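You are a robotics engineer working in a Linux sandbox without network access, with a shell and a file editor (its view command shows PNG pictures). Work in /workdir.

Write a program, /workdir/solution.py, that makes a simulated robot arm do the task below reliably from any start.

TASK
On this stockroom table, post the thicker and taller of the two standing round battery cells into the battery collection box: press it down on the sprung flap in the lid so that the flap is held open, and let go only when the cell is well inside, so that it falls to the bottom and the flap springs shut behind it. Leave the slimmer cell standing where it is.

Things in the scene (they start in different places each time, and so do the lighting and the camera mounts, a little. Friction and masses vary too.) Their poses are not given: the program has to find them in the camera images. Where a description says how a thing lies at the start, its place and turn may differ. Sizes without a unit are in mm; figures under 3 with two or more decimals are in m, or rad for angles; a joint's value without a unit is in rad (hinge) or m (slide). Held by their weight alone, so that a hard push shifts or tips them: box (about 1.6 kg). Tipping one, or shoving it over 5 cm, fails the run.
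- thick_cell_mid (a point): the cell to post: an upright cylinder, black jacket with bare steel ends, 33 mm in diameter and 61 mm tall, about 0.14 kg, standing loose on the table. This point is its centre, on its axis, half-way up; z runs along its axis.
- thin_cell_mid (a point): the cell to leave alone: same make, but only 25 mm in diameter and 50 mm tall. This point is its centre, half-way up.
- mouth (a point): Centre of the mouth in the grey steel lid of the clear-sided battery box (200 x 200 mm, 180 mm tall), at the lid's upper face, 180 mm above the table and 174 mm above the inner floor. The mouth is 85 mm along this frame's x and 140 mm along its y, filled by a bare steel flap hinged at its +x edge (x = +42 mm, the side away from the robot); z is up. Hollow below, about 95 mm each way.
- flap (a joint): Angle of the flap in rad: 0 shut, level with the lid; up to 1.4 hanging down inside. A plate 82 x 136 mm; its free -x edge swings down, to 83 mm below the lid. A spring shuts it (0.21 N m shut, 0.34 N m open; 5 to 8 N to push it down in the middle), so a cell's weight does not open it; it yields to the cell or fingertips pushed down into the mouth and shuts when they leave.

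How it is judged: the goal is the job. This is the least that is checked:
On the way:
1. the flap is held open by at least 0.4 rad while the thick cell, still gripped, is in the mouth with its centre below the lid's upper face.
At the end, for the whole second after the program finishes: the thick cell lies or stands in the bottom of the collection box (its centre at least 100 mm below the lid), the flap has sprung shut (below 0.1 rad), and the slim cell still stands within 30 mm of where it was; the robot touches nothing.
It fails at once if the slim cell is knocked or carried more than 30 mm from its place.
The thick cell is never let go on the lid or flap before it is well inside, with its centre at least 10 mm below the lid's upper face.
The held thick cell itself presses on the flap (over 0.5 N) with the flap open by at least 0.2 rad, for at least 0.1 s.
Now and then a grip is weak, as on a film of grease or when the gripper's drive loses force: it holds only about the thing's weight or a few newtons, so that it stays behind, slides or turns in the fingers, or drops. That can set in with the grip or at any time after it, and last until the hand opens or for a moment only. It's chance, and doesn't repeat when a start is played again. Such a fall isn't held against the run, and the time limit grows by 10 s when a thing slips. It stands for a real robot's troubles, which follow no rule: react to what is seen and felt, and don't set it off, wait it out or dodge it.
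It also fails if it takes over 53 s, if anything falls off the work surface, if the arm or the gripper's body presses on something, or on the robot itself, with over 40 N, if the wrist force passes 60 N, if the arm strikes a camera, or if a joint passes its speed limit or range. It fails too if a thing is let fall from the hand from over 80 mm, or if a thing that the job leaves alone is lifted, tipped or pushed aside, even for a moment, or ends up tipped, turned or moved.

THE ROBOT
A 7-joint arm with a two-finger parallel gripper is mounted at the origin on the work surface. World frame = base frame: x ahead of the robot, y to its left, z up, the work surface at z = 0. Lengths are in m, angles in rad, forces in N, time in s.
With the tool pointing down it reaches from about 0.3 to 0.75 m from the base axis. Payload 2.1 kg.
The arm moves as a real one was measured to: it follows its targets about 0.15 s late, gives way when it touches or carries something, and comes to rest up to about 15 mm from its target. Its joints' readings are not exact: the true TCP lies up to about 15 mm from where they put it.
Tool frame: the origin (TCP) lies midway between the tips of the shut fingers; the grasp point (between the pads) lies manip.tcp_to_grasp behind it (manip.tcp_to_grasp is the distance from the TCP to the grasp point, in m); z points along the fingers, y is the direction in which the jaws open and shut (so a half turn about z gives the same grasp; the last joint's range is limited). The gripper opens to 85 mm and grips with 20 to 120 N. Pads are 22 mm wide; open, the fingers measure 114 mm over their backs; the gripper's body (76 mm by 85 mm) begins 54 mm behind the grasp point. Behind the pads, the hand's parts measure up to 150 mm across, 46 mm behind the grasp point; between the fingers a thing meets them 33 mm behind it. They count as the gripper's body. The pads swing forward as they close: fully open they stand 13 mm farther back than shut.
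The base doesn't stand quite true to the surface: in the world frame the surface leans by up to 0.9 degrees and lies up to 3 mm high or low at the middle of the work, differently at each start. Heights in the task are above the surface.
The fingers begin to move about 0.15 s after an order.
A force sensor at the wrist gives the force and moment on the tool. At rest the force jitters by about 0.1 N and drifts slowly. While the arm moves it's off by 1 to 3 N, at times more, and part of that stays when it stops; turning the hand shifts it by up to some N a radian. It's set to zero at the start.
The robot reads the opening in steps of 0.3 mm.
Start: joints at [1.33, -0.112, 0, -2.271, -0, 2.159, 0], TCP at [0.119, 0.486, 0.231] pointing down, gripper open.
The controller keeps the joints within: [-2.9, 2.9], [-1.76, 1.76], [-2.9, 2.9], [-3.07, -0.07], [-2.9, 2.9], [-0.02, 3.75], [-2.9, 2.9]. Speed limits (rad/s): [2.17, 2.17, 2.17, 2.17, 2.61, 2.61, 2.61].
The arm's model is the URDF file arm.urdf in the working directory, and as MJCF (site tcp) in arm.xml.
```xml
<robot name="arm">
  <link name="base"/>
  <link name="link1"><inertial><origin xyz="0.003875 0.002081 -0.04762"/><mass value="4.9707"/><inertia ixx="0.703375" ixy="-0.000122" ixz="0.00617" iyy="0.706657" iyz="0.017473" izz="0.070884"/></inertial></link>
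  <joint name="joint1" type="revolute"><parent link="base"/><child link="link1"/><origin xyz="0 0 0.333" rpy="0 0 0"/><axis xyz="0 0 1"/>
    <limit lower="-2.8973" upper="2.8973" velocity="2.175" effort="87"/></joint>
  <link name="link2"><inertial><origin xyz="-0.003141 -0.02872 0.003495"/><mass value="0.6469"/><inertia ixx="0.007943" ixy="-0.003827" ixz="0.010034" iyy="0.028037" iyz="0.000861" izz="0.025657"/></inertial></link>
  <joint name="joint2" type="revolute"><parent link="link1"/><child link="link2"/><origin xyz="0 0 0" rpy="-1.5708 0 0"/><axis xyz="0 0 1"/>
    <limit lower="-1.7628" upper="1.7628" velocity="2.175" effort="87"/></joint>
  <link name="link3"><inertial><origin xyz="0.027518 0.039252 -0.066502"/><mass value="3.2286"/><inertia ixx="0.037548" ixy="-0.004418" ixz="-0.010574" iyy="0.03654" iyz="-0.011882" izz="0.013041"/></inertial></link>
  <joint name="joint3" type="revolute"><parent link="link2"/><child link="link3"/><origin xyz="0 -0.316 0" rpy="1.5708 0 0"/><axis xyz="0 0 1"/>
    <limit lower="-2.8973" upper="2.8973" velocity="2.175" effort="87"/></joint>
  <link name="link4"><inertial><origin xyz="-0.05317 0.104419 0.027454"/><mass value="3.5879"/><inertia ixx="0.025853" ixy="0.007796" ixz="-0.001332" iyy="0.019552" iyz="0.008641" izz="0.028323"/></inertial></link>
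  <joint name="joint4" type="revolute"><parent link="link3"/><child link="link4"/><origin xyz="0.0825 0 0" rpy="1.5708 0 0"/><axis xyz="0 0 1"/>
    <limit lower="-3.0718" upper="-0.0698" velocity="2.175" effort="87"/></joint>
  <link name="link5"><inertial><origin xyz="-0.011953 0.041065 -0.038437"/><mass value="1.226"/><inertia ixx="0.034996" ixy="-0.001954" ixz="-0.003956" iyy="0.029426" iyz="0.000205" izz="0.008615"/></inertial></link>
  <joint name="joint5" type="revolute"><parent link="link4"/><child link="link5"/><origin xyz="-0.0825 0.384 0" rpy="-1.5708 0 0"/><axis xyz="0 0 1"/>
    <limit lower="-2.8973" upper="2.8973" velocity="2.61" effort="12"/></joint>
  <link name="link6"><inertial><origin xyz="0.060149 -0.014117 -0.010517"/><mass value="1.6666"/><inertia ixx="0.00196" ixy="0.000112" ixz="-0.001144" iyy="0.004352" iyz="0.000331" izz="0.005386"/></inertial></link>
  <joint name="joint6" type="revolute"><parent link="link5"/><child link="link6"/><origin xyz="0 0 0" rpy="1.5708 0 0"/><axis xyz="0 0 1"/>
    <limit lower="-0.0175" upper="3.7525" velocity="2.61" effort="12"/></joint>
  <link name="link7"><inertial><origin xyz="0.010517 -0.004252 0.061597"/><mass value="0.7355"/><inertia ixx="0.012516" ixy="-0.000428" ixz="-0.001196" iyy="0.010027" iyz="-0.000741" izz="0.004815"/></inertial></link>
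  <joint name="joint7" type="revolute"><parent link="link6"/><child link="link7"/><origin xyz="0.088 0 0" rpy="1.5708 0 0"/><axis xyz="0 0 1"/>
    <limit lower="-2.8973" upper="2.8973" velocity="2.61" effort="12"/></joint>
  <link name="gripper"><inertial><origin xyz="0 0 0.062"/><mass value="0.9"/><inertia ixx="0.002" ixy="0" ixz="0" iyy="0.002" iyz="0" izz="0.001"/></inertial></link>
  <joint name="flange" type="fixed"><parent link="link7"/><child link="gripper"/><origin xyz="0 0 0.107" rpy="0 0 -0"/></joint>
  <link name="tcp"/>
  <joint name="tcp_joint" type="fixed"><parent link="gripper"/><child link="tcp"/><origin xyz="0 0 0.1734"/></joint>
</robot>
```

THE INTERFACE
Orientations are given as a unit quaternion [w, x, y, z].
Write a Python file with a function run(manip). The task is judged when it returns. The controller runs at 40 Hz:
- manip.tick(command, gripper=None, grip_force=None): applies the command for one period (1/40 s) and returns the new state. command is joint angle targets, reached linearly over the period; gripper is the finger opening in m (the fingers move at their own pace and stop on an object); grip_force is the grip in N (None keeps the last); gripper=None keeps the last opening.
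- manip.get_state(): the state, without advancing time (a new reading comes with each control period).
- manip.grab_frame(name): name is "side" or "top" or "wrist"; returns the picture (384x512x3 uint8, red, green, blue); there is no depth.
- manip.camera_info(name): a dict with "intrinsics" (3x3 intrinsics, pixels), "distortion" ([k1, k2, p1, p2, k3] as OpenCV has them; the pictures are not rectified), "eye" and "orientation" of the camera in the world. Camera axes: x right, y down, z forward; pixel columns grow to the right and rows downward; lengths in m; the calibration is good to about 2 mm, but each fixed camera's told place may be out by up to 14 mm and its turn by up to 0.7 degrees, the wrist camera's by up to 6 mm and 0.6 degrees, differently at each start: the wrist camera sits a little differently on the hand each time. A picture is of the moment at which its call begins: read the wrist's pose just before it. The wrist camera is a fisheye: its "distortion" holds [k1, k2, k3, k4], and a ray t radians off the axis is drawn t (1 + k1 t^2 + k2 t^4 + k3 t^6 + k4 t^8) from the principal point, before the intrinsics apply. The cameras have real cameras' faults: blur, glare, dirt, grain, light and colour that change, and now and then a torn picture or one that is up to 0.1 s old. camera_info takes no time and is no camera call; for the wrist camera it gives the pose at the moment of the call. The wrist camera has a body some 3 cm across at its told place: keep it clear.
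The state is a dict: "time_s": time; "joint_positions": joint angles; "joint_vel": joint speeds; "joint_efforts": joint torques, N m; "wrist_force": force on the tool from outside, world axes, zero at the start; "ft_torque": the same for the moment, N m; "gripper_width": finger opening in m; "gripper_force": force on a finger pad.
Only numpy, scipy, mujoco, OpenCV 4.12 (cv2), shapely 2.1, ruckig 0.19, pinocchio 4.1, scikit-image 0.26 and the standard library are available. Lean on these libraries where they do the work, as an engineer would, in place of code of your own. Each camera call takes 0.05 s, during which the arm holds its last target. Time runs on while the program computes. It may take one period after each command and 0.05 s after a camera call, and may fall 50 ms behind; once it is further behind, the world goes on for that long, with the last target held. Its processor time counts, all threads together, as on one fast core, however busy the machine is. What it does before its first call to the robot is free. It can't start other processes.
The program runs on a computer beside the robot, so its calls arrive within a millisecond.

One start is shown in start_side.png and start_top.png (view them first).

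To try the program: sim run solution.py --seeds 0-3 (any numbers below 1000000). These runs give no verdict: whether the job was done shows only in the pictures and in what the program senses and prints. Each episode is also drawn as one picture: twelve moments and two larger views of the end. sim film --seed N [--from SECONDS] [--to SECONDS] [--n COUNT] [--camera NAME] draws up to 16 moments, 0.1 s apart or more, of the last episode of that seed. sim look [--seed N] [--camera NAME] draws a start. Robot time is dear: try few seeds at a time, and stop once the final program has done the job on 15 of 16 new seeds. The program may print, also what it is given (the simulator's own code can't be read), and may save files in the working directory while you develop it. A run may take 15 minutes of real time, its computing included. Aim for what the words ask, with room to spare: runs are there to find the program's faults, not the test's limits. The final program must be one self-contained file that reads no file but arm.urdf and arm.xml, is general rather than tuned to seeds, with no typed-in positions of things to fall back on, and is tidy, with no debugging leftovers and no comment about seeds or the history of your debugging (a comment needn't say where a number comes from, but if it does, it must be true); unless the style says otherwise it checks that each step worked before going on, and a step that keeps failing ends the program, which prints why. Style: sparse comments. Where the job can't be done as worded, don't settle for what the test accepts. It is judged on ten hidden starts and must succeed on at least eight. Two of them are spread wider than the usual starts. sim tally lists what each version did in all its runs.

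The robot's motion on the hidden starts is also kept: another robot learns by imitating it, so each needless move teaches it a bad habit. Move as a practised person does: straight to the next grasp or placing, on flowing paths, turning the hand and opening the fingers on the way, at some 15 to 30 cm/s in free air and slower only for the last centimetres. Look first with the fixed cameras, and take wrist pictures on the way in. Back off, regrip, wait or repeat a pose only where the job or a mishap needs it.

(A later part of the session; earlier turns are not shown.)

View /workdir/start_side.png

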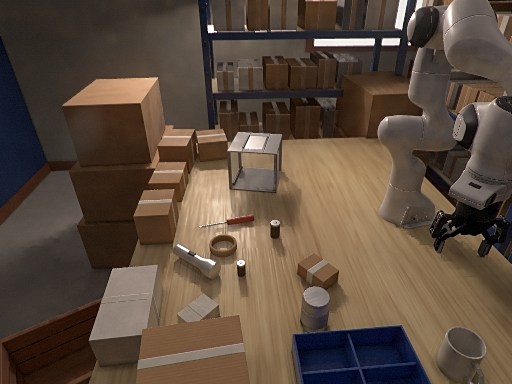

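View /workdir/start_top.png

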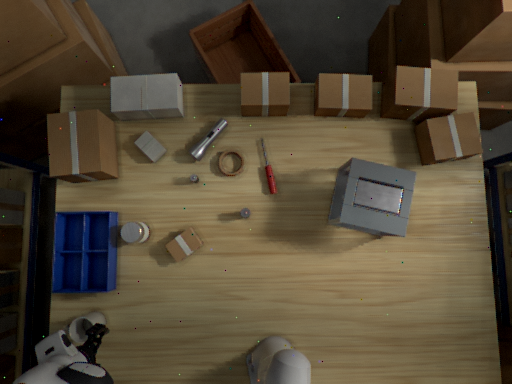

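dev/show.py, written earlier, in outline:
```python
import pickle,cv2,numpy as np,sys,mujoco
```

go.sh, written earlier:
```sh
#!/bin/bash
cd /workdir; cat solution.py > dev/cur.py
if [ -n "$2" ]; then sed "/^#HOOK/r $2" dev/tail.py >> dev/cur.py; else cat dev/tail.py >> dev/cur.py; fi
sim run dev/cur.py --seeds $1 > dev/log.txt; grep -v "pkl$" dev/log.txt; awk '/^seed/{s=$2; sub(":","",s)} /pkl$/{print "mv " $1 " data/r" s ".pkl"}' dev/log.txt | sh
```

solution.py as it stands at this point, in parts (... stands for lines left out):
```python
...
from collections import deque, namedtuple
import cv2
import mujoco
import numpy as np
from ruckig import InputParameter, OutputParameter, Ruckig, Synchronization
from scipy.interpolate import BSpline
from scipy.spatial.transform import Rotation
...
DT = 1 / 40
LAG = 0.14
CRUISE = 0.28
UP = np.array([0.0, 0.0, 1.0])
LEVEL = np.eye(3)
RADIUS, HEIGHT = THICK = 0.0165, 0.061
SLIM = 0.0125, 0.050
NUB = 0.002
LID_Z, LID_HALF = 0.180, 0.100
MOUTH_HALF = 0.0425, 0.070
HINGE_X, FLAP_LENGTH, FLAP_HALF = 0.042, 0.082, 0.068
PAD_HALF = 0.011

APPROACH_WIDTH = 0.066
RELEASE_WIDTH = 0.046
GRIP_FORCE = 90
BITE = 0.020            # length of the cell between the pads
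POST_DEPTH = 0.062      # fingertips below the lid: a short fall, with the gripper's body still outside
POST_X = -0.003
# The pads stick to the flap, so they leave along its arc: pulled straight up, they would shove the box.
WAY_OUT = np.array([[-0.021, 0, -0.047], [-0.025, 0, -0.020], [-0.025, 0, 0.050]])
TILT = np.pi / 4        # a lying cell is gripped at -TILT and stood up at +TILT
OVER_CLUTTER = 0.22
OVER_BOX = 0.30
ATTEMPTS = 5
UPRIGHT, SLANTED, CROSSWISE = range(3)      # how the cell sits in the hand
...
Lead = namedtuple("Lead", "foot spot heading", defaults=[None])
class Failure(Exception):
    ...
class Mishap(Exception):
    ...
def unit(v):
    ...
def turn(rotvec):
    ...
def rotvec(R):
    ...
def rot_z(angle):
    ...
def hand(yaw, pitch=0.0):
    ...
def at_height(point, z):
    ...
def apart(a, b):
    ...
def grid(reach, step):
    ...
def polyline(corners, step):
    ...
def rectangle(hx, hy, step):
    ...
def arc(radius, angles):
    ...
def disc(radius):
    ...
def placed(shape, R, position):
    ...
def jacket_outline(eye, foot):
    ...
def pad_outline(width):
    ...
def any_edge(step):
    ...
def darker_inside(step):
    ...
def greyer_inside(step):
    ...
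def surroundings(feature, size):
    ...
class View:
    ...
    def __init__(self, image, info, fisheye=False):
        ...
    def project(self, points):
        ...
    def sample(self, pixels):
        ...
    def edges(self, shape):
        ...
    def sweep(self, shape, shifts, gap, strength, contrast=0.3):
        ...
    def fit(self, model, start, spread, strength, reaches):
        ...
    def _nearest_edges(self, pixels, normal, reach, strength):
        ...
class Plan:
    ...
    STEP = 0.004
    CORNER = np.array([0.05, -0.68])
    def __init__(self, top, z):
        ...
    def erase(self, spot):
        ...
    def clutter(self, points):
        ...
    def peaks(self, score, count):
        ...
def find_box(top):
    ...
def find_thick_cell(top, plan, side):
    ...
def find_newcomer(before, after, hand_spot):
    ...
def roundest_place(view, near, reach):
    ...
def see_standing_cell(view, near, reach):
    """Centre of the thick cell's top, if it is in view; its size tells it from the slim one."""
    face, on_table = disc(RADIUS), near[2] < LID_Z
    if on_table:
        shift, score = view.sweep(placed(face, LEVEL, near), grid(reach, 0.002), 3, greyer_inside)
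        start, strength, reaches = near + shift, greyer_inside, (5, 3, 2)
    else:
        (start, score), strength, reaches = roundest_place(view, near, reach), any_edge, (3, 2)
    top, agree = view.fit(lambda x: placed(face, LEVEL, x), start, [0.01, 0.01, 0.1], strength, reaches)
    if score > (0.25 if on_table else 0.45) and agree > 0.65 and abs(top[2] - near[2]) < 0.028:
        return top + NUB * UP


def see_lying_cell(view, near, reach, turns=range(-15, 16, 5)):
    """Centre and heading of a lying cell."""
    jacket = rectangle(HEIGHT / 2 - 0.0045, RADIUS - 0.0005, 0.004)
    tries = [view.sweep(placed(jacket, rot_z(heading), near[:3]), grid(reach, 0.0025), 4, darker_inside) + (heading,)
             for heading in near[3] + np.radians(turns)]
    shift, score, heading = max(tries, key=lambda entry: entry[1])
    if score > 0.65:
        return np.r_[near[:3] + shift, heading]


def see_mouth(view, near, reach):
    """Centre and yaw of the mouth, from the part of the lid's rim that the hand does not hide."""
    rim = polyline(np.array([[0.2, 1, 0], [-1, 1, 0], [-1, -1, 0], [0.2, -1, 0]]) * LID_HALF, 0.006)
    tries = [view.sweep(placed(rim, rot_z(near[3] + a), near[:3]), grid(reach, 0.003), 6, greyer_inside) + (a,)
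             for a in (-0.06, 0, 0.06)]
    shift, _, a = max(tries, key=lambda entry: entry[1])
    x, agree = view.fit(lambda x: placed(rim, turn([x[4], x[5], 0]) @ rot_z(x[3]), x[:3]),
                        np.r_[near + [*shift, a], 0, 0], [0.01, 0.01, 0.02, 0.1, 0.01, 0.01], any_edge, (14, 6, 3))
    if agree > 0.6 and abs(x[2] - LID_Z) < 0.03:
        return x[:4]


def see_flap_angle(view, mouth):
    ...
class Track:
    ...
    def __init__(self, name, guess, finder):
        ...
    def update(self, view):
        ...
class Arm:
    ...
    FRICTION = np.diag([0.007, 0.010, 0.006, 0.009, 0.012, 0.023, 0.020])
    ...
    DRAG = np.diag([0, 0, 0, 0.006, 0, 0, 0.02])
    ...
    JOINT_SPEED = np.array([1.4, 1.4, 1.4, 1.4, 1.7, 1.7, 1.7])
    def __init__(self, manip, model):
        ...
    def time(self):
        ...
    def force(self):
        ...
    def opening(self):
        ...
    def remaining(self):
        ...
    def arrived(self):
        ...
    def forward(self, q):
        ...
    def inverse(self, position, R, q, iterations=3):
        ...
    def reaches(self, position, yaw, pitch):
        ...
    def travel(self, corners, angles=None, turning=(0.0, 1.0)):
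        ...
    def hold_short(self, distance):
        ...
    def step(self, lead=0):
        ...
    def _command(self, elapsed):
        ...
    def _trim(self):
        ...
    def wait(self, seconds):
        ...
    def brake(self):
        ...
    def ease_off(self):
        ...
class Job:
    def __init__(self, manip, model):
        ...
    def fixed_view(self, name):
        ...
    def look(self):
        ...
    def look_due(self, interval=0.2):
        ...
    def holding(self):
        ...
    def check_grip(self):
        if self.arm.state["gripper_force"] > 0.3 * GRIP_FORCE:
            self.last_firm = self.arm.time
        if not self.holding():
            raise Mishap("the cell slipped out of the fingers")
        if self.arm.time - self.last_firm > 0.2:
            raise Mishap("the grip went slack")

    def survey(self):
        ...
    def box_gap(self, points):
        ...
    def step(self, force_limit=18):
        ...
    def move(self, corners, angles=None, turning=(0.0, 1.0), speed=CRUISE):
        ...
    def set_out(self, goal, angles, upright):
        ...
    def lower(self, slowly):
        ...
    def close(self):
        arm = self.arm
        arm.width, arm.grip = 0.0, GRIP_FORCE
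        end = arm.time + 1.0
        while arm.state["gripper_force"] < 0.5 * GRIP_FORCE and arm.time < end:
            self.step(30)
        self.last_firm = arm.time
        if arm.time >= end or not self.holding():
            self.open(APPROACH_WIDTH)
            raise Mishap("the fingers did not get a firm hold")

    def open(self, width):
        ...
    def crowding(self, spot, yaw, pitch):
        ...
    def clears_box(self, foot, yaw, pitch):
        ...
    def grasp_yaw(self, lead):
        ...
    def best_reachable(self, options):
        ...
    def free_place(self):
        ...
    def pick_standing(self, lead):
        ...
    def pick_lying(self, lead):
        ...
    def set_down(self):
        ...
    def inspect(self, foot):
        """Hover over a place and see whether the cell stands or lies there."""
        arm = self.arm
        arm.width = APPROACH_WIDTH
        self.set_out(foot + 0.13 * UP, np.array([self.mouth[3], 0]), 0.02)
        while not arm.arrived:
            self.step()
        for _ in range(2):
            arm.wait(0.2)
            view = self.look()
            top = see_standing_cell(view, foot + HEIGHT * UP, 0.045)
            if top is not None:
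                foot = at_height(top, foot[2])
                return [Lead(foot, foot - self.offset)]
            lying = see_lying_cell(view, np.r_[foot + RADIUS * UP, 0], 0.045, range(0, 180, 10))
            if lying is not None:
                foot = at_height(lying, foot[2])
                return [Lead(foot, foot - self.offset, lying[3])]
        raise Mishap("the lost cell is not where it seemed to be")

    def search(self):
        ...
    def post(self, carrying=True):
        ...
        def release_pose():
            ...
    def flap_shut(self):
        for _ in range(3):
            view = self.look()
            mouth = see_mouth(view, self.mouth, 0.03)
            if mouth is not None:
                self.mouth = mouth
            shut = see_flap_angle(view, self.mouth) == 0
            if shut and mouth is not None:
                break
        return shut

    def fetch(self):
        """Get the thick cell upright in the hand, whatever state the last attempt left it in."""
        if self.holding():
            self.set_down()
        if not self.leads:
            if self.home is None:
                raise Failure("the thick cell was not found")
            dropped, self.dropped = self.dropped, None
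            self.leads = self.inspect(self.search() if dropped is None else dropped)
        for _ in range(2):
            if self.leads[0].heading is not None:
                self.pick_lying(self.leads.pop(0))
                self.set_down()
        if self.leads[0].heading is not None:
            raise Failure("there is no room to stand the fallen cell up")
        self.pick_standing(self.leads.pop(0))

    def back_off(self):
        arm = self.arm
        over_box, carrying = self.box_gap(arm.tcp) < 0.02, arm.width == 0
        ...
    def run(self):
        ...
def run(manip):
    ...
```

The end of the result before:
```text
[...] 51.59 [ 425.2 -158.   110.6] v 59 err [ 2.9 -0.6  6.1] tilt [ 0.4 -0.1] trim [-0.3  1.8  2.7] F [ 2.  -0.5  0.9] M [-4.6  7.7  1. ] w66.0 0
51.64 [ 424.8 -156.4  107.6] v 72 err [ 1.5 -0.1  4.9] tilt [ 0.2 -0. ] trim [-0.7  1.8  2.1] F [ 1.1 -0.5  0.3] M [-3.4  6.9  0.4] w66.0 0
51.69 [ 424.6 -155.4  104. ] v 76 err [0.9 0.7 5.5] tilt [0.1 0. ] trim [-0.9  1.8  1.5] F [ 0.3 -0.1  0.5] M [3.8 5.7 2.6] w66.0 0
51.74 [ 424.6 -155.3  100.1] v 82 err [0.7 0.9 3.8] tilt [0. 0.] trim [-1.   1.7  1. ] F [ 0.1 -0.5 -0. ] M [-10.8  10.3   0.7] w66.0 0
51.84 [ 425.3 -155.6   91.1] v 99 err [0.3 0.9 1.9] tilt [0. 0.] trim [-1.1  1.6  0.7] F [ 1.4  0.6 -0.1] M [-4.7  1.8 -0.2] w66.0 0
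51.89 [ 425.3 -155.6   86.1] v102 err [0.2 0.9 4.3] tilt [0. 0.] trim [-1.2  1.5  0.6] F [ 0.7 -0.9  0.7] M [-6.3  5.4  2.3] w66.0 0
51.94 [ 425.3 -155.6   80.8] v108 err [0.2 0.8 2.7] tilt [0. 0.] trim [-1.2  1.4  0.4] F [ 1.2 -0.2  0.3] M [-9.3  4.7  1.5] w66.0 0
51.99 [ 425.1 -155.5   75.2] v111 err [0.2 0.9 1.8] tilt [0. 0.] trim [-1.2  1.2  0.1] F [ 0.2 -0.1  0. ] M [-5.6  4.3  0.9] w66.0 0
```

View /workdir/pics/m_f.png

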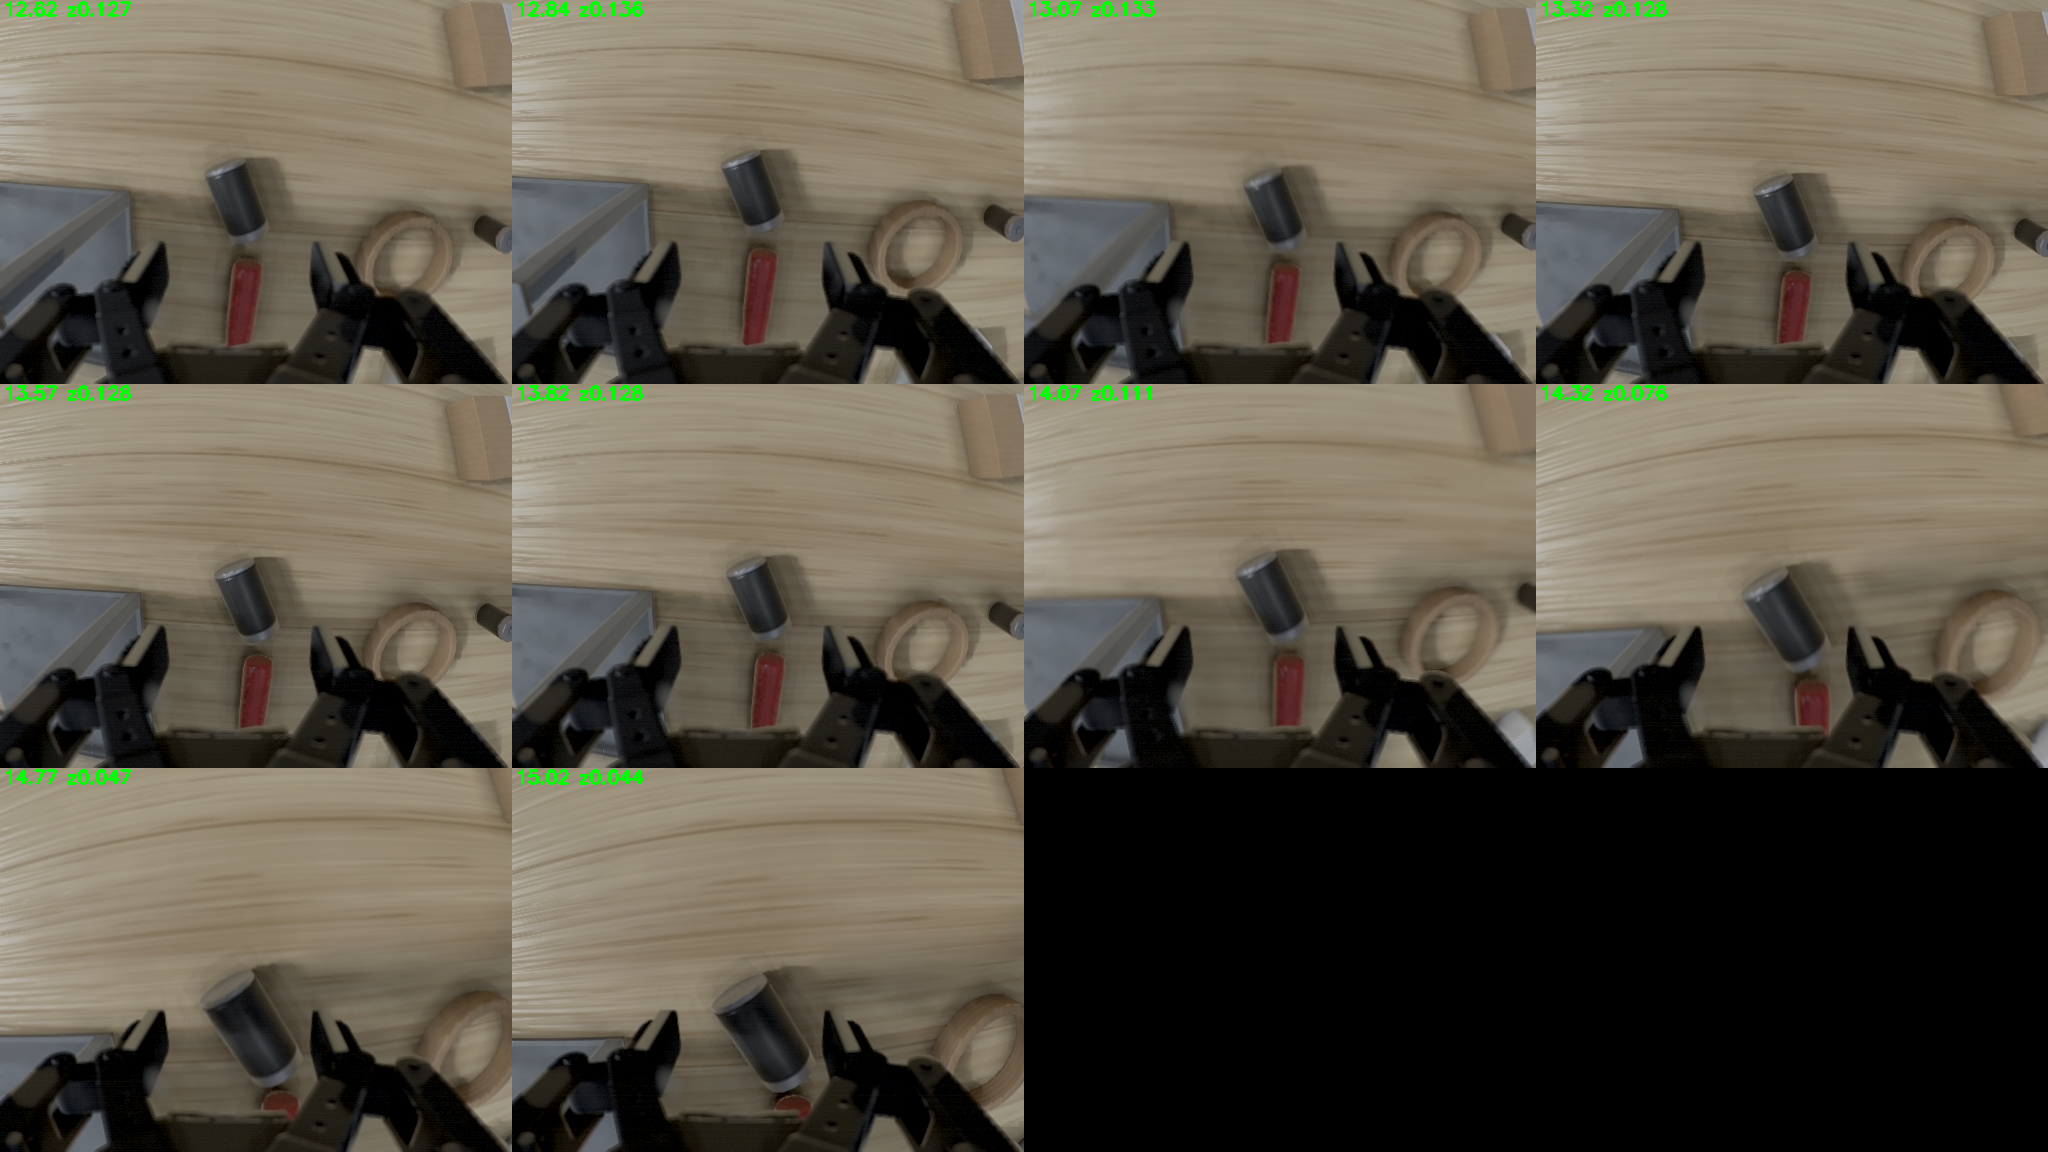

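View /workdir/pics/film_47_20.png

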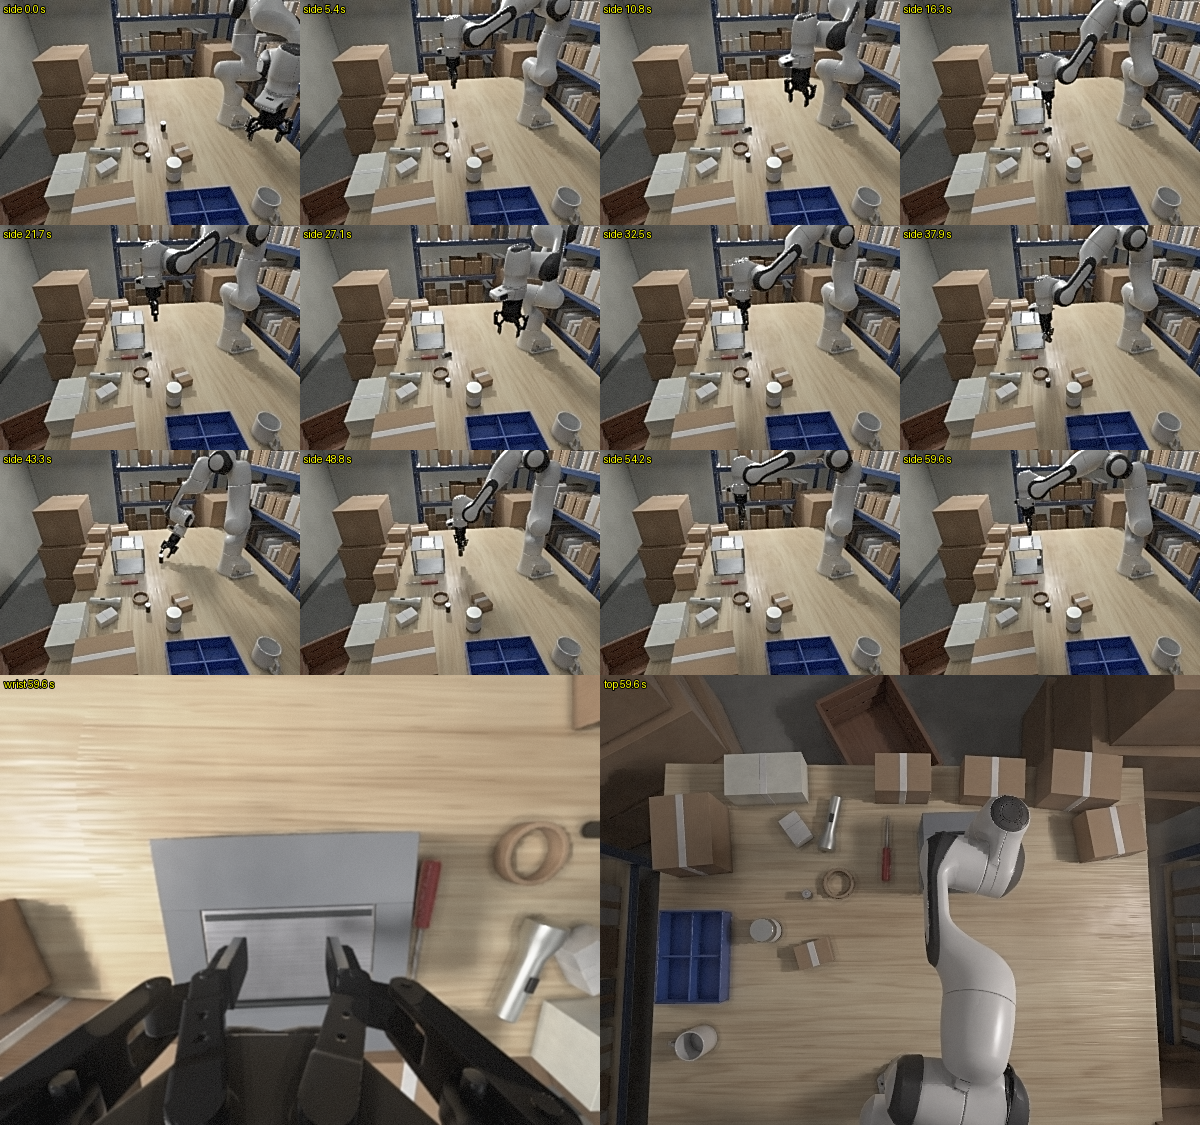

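```bash
cd /workdir && cat > dev/t13.py <<'E'
import sys,pickle,time; sys.path.insert(0,'.'); sys.path.insert(0,'dev')
import solution_log as S
from solution_log import *
from show import fk
np.set_printoptions(precision=2,suppress=True,linewidth=220)
last=[None]
S.log=lambda *a:last.__setitem__(0,a)
for s in (3,4,5,6,7,8,9,10,12,13,14,15,16,17,18,19,20):
    d=pickle.load(open(f'data/r{s}.pkl','rb')); cal=np.median(d['mount'],0)
    L=d['log']; F=np.array([l[0]['gripper_force'] for l in L]); G=np.array([l[5] if l[5] is not None else 1 for l in L]); T=np.array([l[0]['time_s'] for l in L])
    # grasps
    idx=[i for i in range(1,len(L)) if G[i]==0 and G[i-1]>0]
    print('seed',s)
    for i in idx:
        j=i
        while j<len(L) and G[j]==0: j+=1
        k=i+np.argmax(F[i:j]>45)
        P,R=fk(L[k][0]['joint_positions']); out=[]
        lying=P[2]<.03 or .18<P[2]<.21
        for p in d['pics']:
            t=p['state']['time_s']
            if p['name']!='wrist' or not (T[i]-(25 if s==20 and lying else 5 if lying else 2.5)<t<T[i]): continue
            Q,Rq=fk(p['state']['joint_positions']); 
            if apart(P,Q)>.05 or Q[2]-P[2]>.14 or Q[2]-P[2]<.05 or p['state']['gripper_width']<.06: continue
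            v=View(p['img'],p['info'],True);v.eye-=Rq@cal
            foot=at_height(P,.183 if P[2]>.15 else .003)
            see_standing_cell(v,foot+HEIGHT*UP,.045); a=last[0]
            see_lying_cell(v,np.r_[foot+RADIUS*UP,0],.045,range(0,180,10)); b=last[0]
            out.append('(%.2f %.2f|%.2f)'%(a[2],a[3],b[3]))
        print('  ','LYING' if lying else 'stand','lid' if P[2]>.15 else '   ','Fmin %.0f'%F[k+2:j].min(),*out[:9])
E
python dev/t13.py
```

```text
seed 3
   stand     Fmin 89 (0.92 1.00|0.46) (0.93 1.00|0.45)
seed 4
   stand     Fmin 89 (0.89 0.89|0.46) (0.93 0.98|0.42)
seed 5
   stand     Fmin 89 (0.92 1.00|0.50) (0.95 1.00|0.51) (0.96 1.00|0.48)
   stand lid Fmin 0
seed 6
   stand     Fmin 89 (0.83 0.89|0.52) (0.92 1.00|0.43)
   stand lid Fmin 0
seed 7
   stand     Fmin 89 (0.86 0.93|0.60) (0.92 1.00|0.50) (0.93 1.00|0.52) (0.93 1.00|0.51)
   stand lid Fmin 0
seed 8
   stand     Fmin 89 (0.92 0.90|0.42) (0.89 1.00|0.42)
seed 9
   stand     Fmin 89 (0.89 1.00|0.50) (0.90 1.00|0.47)
seed 10
   stand     Fmin 89 (0.94 1.00|0.53) (0.96 1.00|0.54) (0.94 1.00|0.51)
seed 12
   stand     Fmin 89 (0.86 0.65|0.48) (0.89 0.77|0.44)
   stand lid Fmin 0
   LYING     Fmin 87 (0.56 0.71|0.82) (0.51 0.49|0.90)
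   stand     Fmin 89 (0.92 0.90|0.44) (0.94 1.00|0.41)
seed 13
   stand     Fmin 89 (0.88 0.70|0.43) (0.96 1.00|0.39)
   stand lid Fmin 0
   LYING     Fmin 90 (0.62 0.65|0.90) (0.57 0.56|0.92)
   stand     Fmin 89 (0.96 1.00|0.42) (0.95 1.00|0.40)
seed 14
   stand     Fmin 89 (0.90 1.00|0.47) (0.94 1.00|0.43)
   stand     Fmin 89 (0.88 1.00|0.45) (0.90 1.00|0.47) (0.93 1.00|0.60)
seed 15
   stand     Fmin 89 (0.91 1.00|0.44) (0.93 1.00|0.45)
   stand     Fmin 90 (0.84 1.00|0.46) (0.88 1.00|0.44) (0.84 1.00|0.46)
seed 16
Traceback (most recent call last):
  File "/workdir/dev/t13.py", line 30, in <module>
    print('  ','LYING' if lying else 'stand','lid' if P[2]>.15 else '   ','Fmin %.0f'%F[k+2:j].min(),*out[:9])
                                                                                      ~~~~~~~~~~~~^^
ValueError: zero-size array to reduction operation minimum which has no identity
```

```bash
cd /workdir && sed -i 's/for s in (3,.*/for s in (16,17,18,19,20):/; s/F\[k+2:j\].min()/F[k+2:j].min(initial=99)/' dev/t13.py && python dev/t13.py
```

```text
seed 16
   stand     Fmin 99 (0.87 0.98|0.45) (0.95 1.00|0.43)
   stand     Fmin 0
   stand     Fmin 89 (0.94 1.00|0.49) (0.93 1.00|0.42)
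seed 17
   stand     Fmin 99 (0.91 0.77|0.50) (0.96 0.93|0.48)
   stand     Fmin 0 (0.92 0.73|0.51)
   stand     Fmin 90 (0.91 0.90|0.53) (0.96 0.98|0.45)
seed 18
   stand     Fmin 89 (0.93 0.90|0.41)
   stand lid Fmin 0
   LYING lid Fmin 89 (0.40 0.53|0.79) (0.39 0.54|0.88) (0.43 0.63|0.86)
   LYING     Fmin 88 (0.65 0.77|0.97) (0.64 0.59|0.97)
   stand     Fmin 89 (0.81 0.58|0.47) (0.88 0.82|0.44)
seed 19
   stand     Fmin 10 (0.86 0.81|0.44) (0.92 1.00|0.50) (0.92 1.00|0.46)
   stand lid Fmin 0
   stand lid Fmin 89 (0.58 0.76|0.61) (0.50 0.59|0.67) (0.62 0.85|0.62) (0.62 0.65|0.57) (0.73 0.92|0.52) (0.75 0.88|0.48) (0.69 0.83|0.43)
seed 20
   stand     Fmin 49 (0.96 1.00|0.70) (0.97 1.00|0.59)
   stand lid Fmin 0
   LYING     Fmin 89 (0.62 0.64|0.90) (0.64 0.63|0.91) (0.64 0.66|0.90) (0.63 0.59|0.88) (0.64 0.66|0.89) (0.64 0.65|0.88) (0.61 0.62|0.87) (0.55 0.58|0.83) (0.64 0.58|0.90)
   stand     Fmin 25 (0.97 1.00|0.63) (0.97 1.00|0.59) (0.88 1.00|0.53) (0.93 1.00|0.49)
   stand     Fmin 89 (0.97 1.00|0.53) (0.97 1.00|0.51)
```

```bash
cd /workdir && cat > dev/edit.py <<'E'
import re
s=open('dev/solution_log.py').read()
def rep(a,b):
    global s
    assert s.count(a)==1,a
    s=s.replace(a,b)
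def write():
    global s
    open('dev/solution_log.py','w').write(s)
    s=re.sub(r'(?m)^ *log\(.*\n','',s)
    rep('''    shift, score, a = max(tries, key=lambda entry: entry[1])
    x, agree''','''    shift, _, a = max(tries, key=lambda entry: entry[1])
    x, agree''')
    open('solution.py','w').write(s)
E
python - <<'E'
exec(open('dev/edit.py').read())
rep("if score > (0.25 if on_table else 0.45) and agree > 0.65 and","if agree > 0.65 and score + agree > (1.45 if on_table else 1.2) and")
rep("    if score > 0.65:\n        return np.r_[near","    if score > 0.72:\n        return np.r_[near")
rep('''        for _ in range(2):
            arm.wait(0.2)
            view = self.look()
            top = see_standing_cell(view, foot + HEIGHT * UP, 0.045)
            if top is not None:
                foot = at_height(top, foot[2])
                return [Lead(foot, foot - self.offset)]
            lying = see_lying_cell(view, np.r_[foot + RADIUS * UP, 0], 0.045, range(0, 180, 10))
            if lying is not None:
                foot = at_height(lying, foot[2])
                return [Lead(foot, foot - self.offset, lying[3])]
''','''        for _ in range(3):
            arm.wait(0.2)
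            view = self.look()
            top = see_standing_cell(view, foot + HEIGHT * UP, 0.045)
            lying = see_lying_cell(view, np.r_[foot + RADIUS * UP, 0], 0.045, range(0, 180, 10))
            if (top is None) != (lying is None):
                place, heading = (top, None) if lying is None else (lying, lying[3])
                foot = at_height(place, foot[2])
                return [Lead(foot, foot - self.offset, heading)]
''')
rep("GRIP_FORCE = 90\n","GRIP_FORCE, FIRM_FORCE = 90, 50\n")
rep("> 0.3 * GRIP_FORCE","> FIRM_FORCE")
rep("< 0.5 * GRIP_FORCE","< FIRM_FORCE")
rep("self.last_firm > 0.2:","self.last_firm > 0.06:")
write()
E
python dev/mock.py 2 4; dev/go.sh 20 dev/h_drop.py
```

```text
2 None t=10.3 v=0.32 zmin=0.042 ['The thick cell was let go inside the box and the']
2 stay t=12.8 v=0.32 zmin=0.041 ['Mishap: the cell slipped out of the fingers', 'The thick cell was let go inside the box and the']
2 drop t=31.6 v=0.58 zmin=0.013 ['Mishap: the cell slipped out of the fingers', 'The thick cell was let go inside the box and the']
2 slide t=20.8 v=0.46 zmin=0.014 ['Mishap: the cell slid in the fingers instead of ', 'The thick cell was let go inside the box and the']
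2 lid t=32.3 v=0.58 zmin=0.017 ['Mishap: the cell slipped out of the fingers', 'The thick cell was let go inside the box and the']
3 None t=10.0 v=0.28 zmin=0.041 ['The thick cell was let go inside the box and the']
3 stay t=12.6 v=0.28 zmin=0.041 ['Mishap: the cell slipped out of the fingers', 'The thick cell was let go inside the box and the']
3 drop t=31.9 v=0.65 zmin=0.013 ['Mishap: the cell slipped out of the fingers', 'The thick cell was let go inside the box and the']
3 slide t=20.3 v=0.28 zmin=0.015 ['Mishap: the cell slid in the fingers instead of ', 'The thick cell was let go inside the box and the']
3 lid t=33.1 v=0.58 zmin=0.015 ['Mishap: the cell slipped out of the fingers', 'The thick cell was let go inside the box and the']
seed 20: ran (48.09 s, 0.32 s of it while the program computed)
  peaks (forces smoothed over 0.04 s; joint_speed as a share of its limit): {'wrist_N': 11.2, 'joint_speed': 0.59}
  printed:
    0.58 rank [2.15 1.55 1.5 ]
    0.58 [Lead(foot=array([0.43, 0.05, 0.  ]), spot=array([0.43, 0.04, 0.06]), heading=None), Lead(foot=array([0.54, 0.3 , 0.  ]), spot=array([0.53, 0.29, 0.06]), heading=None), Lead(foot=array([0.47, 0.58, 0.  ]), spot=array([0.47, 0.6 , 0.06]), heading=None), Lead(foot=array([0.43, 0.05, 0.  ]), spot=array([0.43, 0.04, 0.06]), heading=None)] [ 0.63 -0.14  0.18  0.09]
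    2.73 cell [433.17  54.8   80.77] 0.9 0.9
    2.96 cell [438.21  51.84  66.66] 0.96 1.0
    3.21 cell [438.16  52.96  64.33] 0.97 1.0
    3.46 cell [439.57  53.43  59.78] 0.96 1.0
    3.71 cell [439.32  53.7   59.57] 0.97 0.98
    3.88 top [439.32  53.43  61.78]
    4.28 grasp [436.3   52.31  38.51] 0.030987999999999998 71.67410731315613
    5.11 EMULATED WEAK GRIP
    Mishap: the grip went slack
    9.11 fallen [(array([0.54, 0.02, 0.06]), np.float32(1.0490464)), (array([0.33, 0.66, 0.06]), np.float32(0.5264185)), (array([0.33, 0.58, 0.06]), np.float32(0.39968693))]
    9.31 fallen [(array([0.54, 0.02, 0.06]), np.float32(1.0560726)), (array([0.33, 0.65, 0.06]), np.float32(0.20993477)), (array([0.33, 0.58, 0.06]), np.float32(0.20506856))]
    12.68 cell [538.76  21.47  40.  ] 0.67 0.75
    12.68 lying [556.29  20.53  17.28] 0.0 0.92
    12.93 lying [556.29  20.53  17.28] 0.0 0.94
    13.18 lying [556.29  23.03  17.28] 0.0 0.94
    14.83 grasp [556.73  22.67   8.56] 0.030987999999999998 70.42422294616699
    22.58 lying [357.5    0.    17.28] -1.4 0.98
    22.83 lying [357.5    2.5   17.28] -1.4 0.96
    24.56 grasp [354.64   9.77  10.67] 0.030987999999999998 66.79100275039673
    33.34 cell [ 411.53 -172.76   66.88] 0.97 1.0
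    33.57 cell [ 411.42 -172.7    67.64] 0.98 1.0
    33.79 cell [ 409.87 -168.34   66.68] 0.79 0.76
    34.04 cell [ 407.47 -168.28   78.95] 0.87 0.65
    34.29 cell [ 410.66 -172.81   63.73] 0.95 1.0
    34.57 top [ 410.66 -172.7    68.68]
    34.97 grasp [ 409.86 -172.05   46.31] 0.030987999999999998 61.79601073265076
    Mishap: the grip went slack
    39.99 cell [ 410.24 -173.26   68.21] 0.88 1.0
    40.22 cell [ 412.16 -174.58   63.91] 0.96 1.0
    40.44 cell [ 412.95 -174.74   62.55] 0.96 1.0
    40.67 cell [ 414.15 -174.33   60.36] 0.96 1.0
    41.02 top [ 412.95 -174.58   64.55]
    41.42 grasp [ 412.79 -174.67   43.36] 0.030987999999999998 67.0699667930603
    43.17 lid [ 637.06 -149.11  191.33   78.94    0.51   -8.27] 0.91 0.99
    43.42 lid [ 643.45 -148.14  190.93   71.44    0.67  -12.72] 0.96 0.96
    43.67 lid [ 640.8  -147.17  190.83   71.95    0.13   -3.09] 0.9 0.9
    44.04 lid [ 640.27 -147.53  190.09   73.42    0.89  -10.16] 0.98 0.93
    44.44 flap 0.47 0.73
    44.44 pressed 14 16
    44.64 flap 0.72 0.68
    44.64 pressed 31 32
    45.29 release [ -3.27   0.66 -64.64] [-2.62 -0.68 -1.22]
    46.69 lid [ 650.7  -148.47  190.97   96.75    0.37   -4.05] 0.91 0.84
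    46.69 BOX MOVED [ 9.77 -1.9   0.14]
    46.69 flap 0.2 0.09
    The thick cell was let go inside the box and the flap has shut.
    mount [ 1.25 -2.62 -3.02  1.58 -2.69 -3.11  1.32 -2.64 -3.53]
seed 20 drawn, picture: /workdir/pics/film_48_20.png
1 run
```

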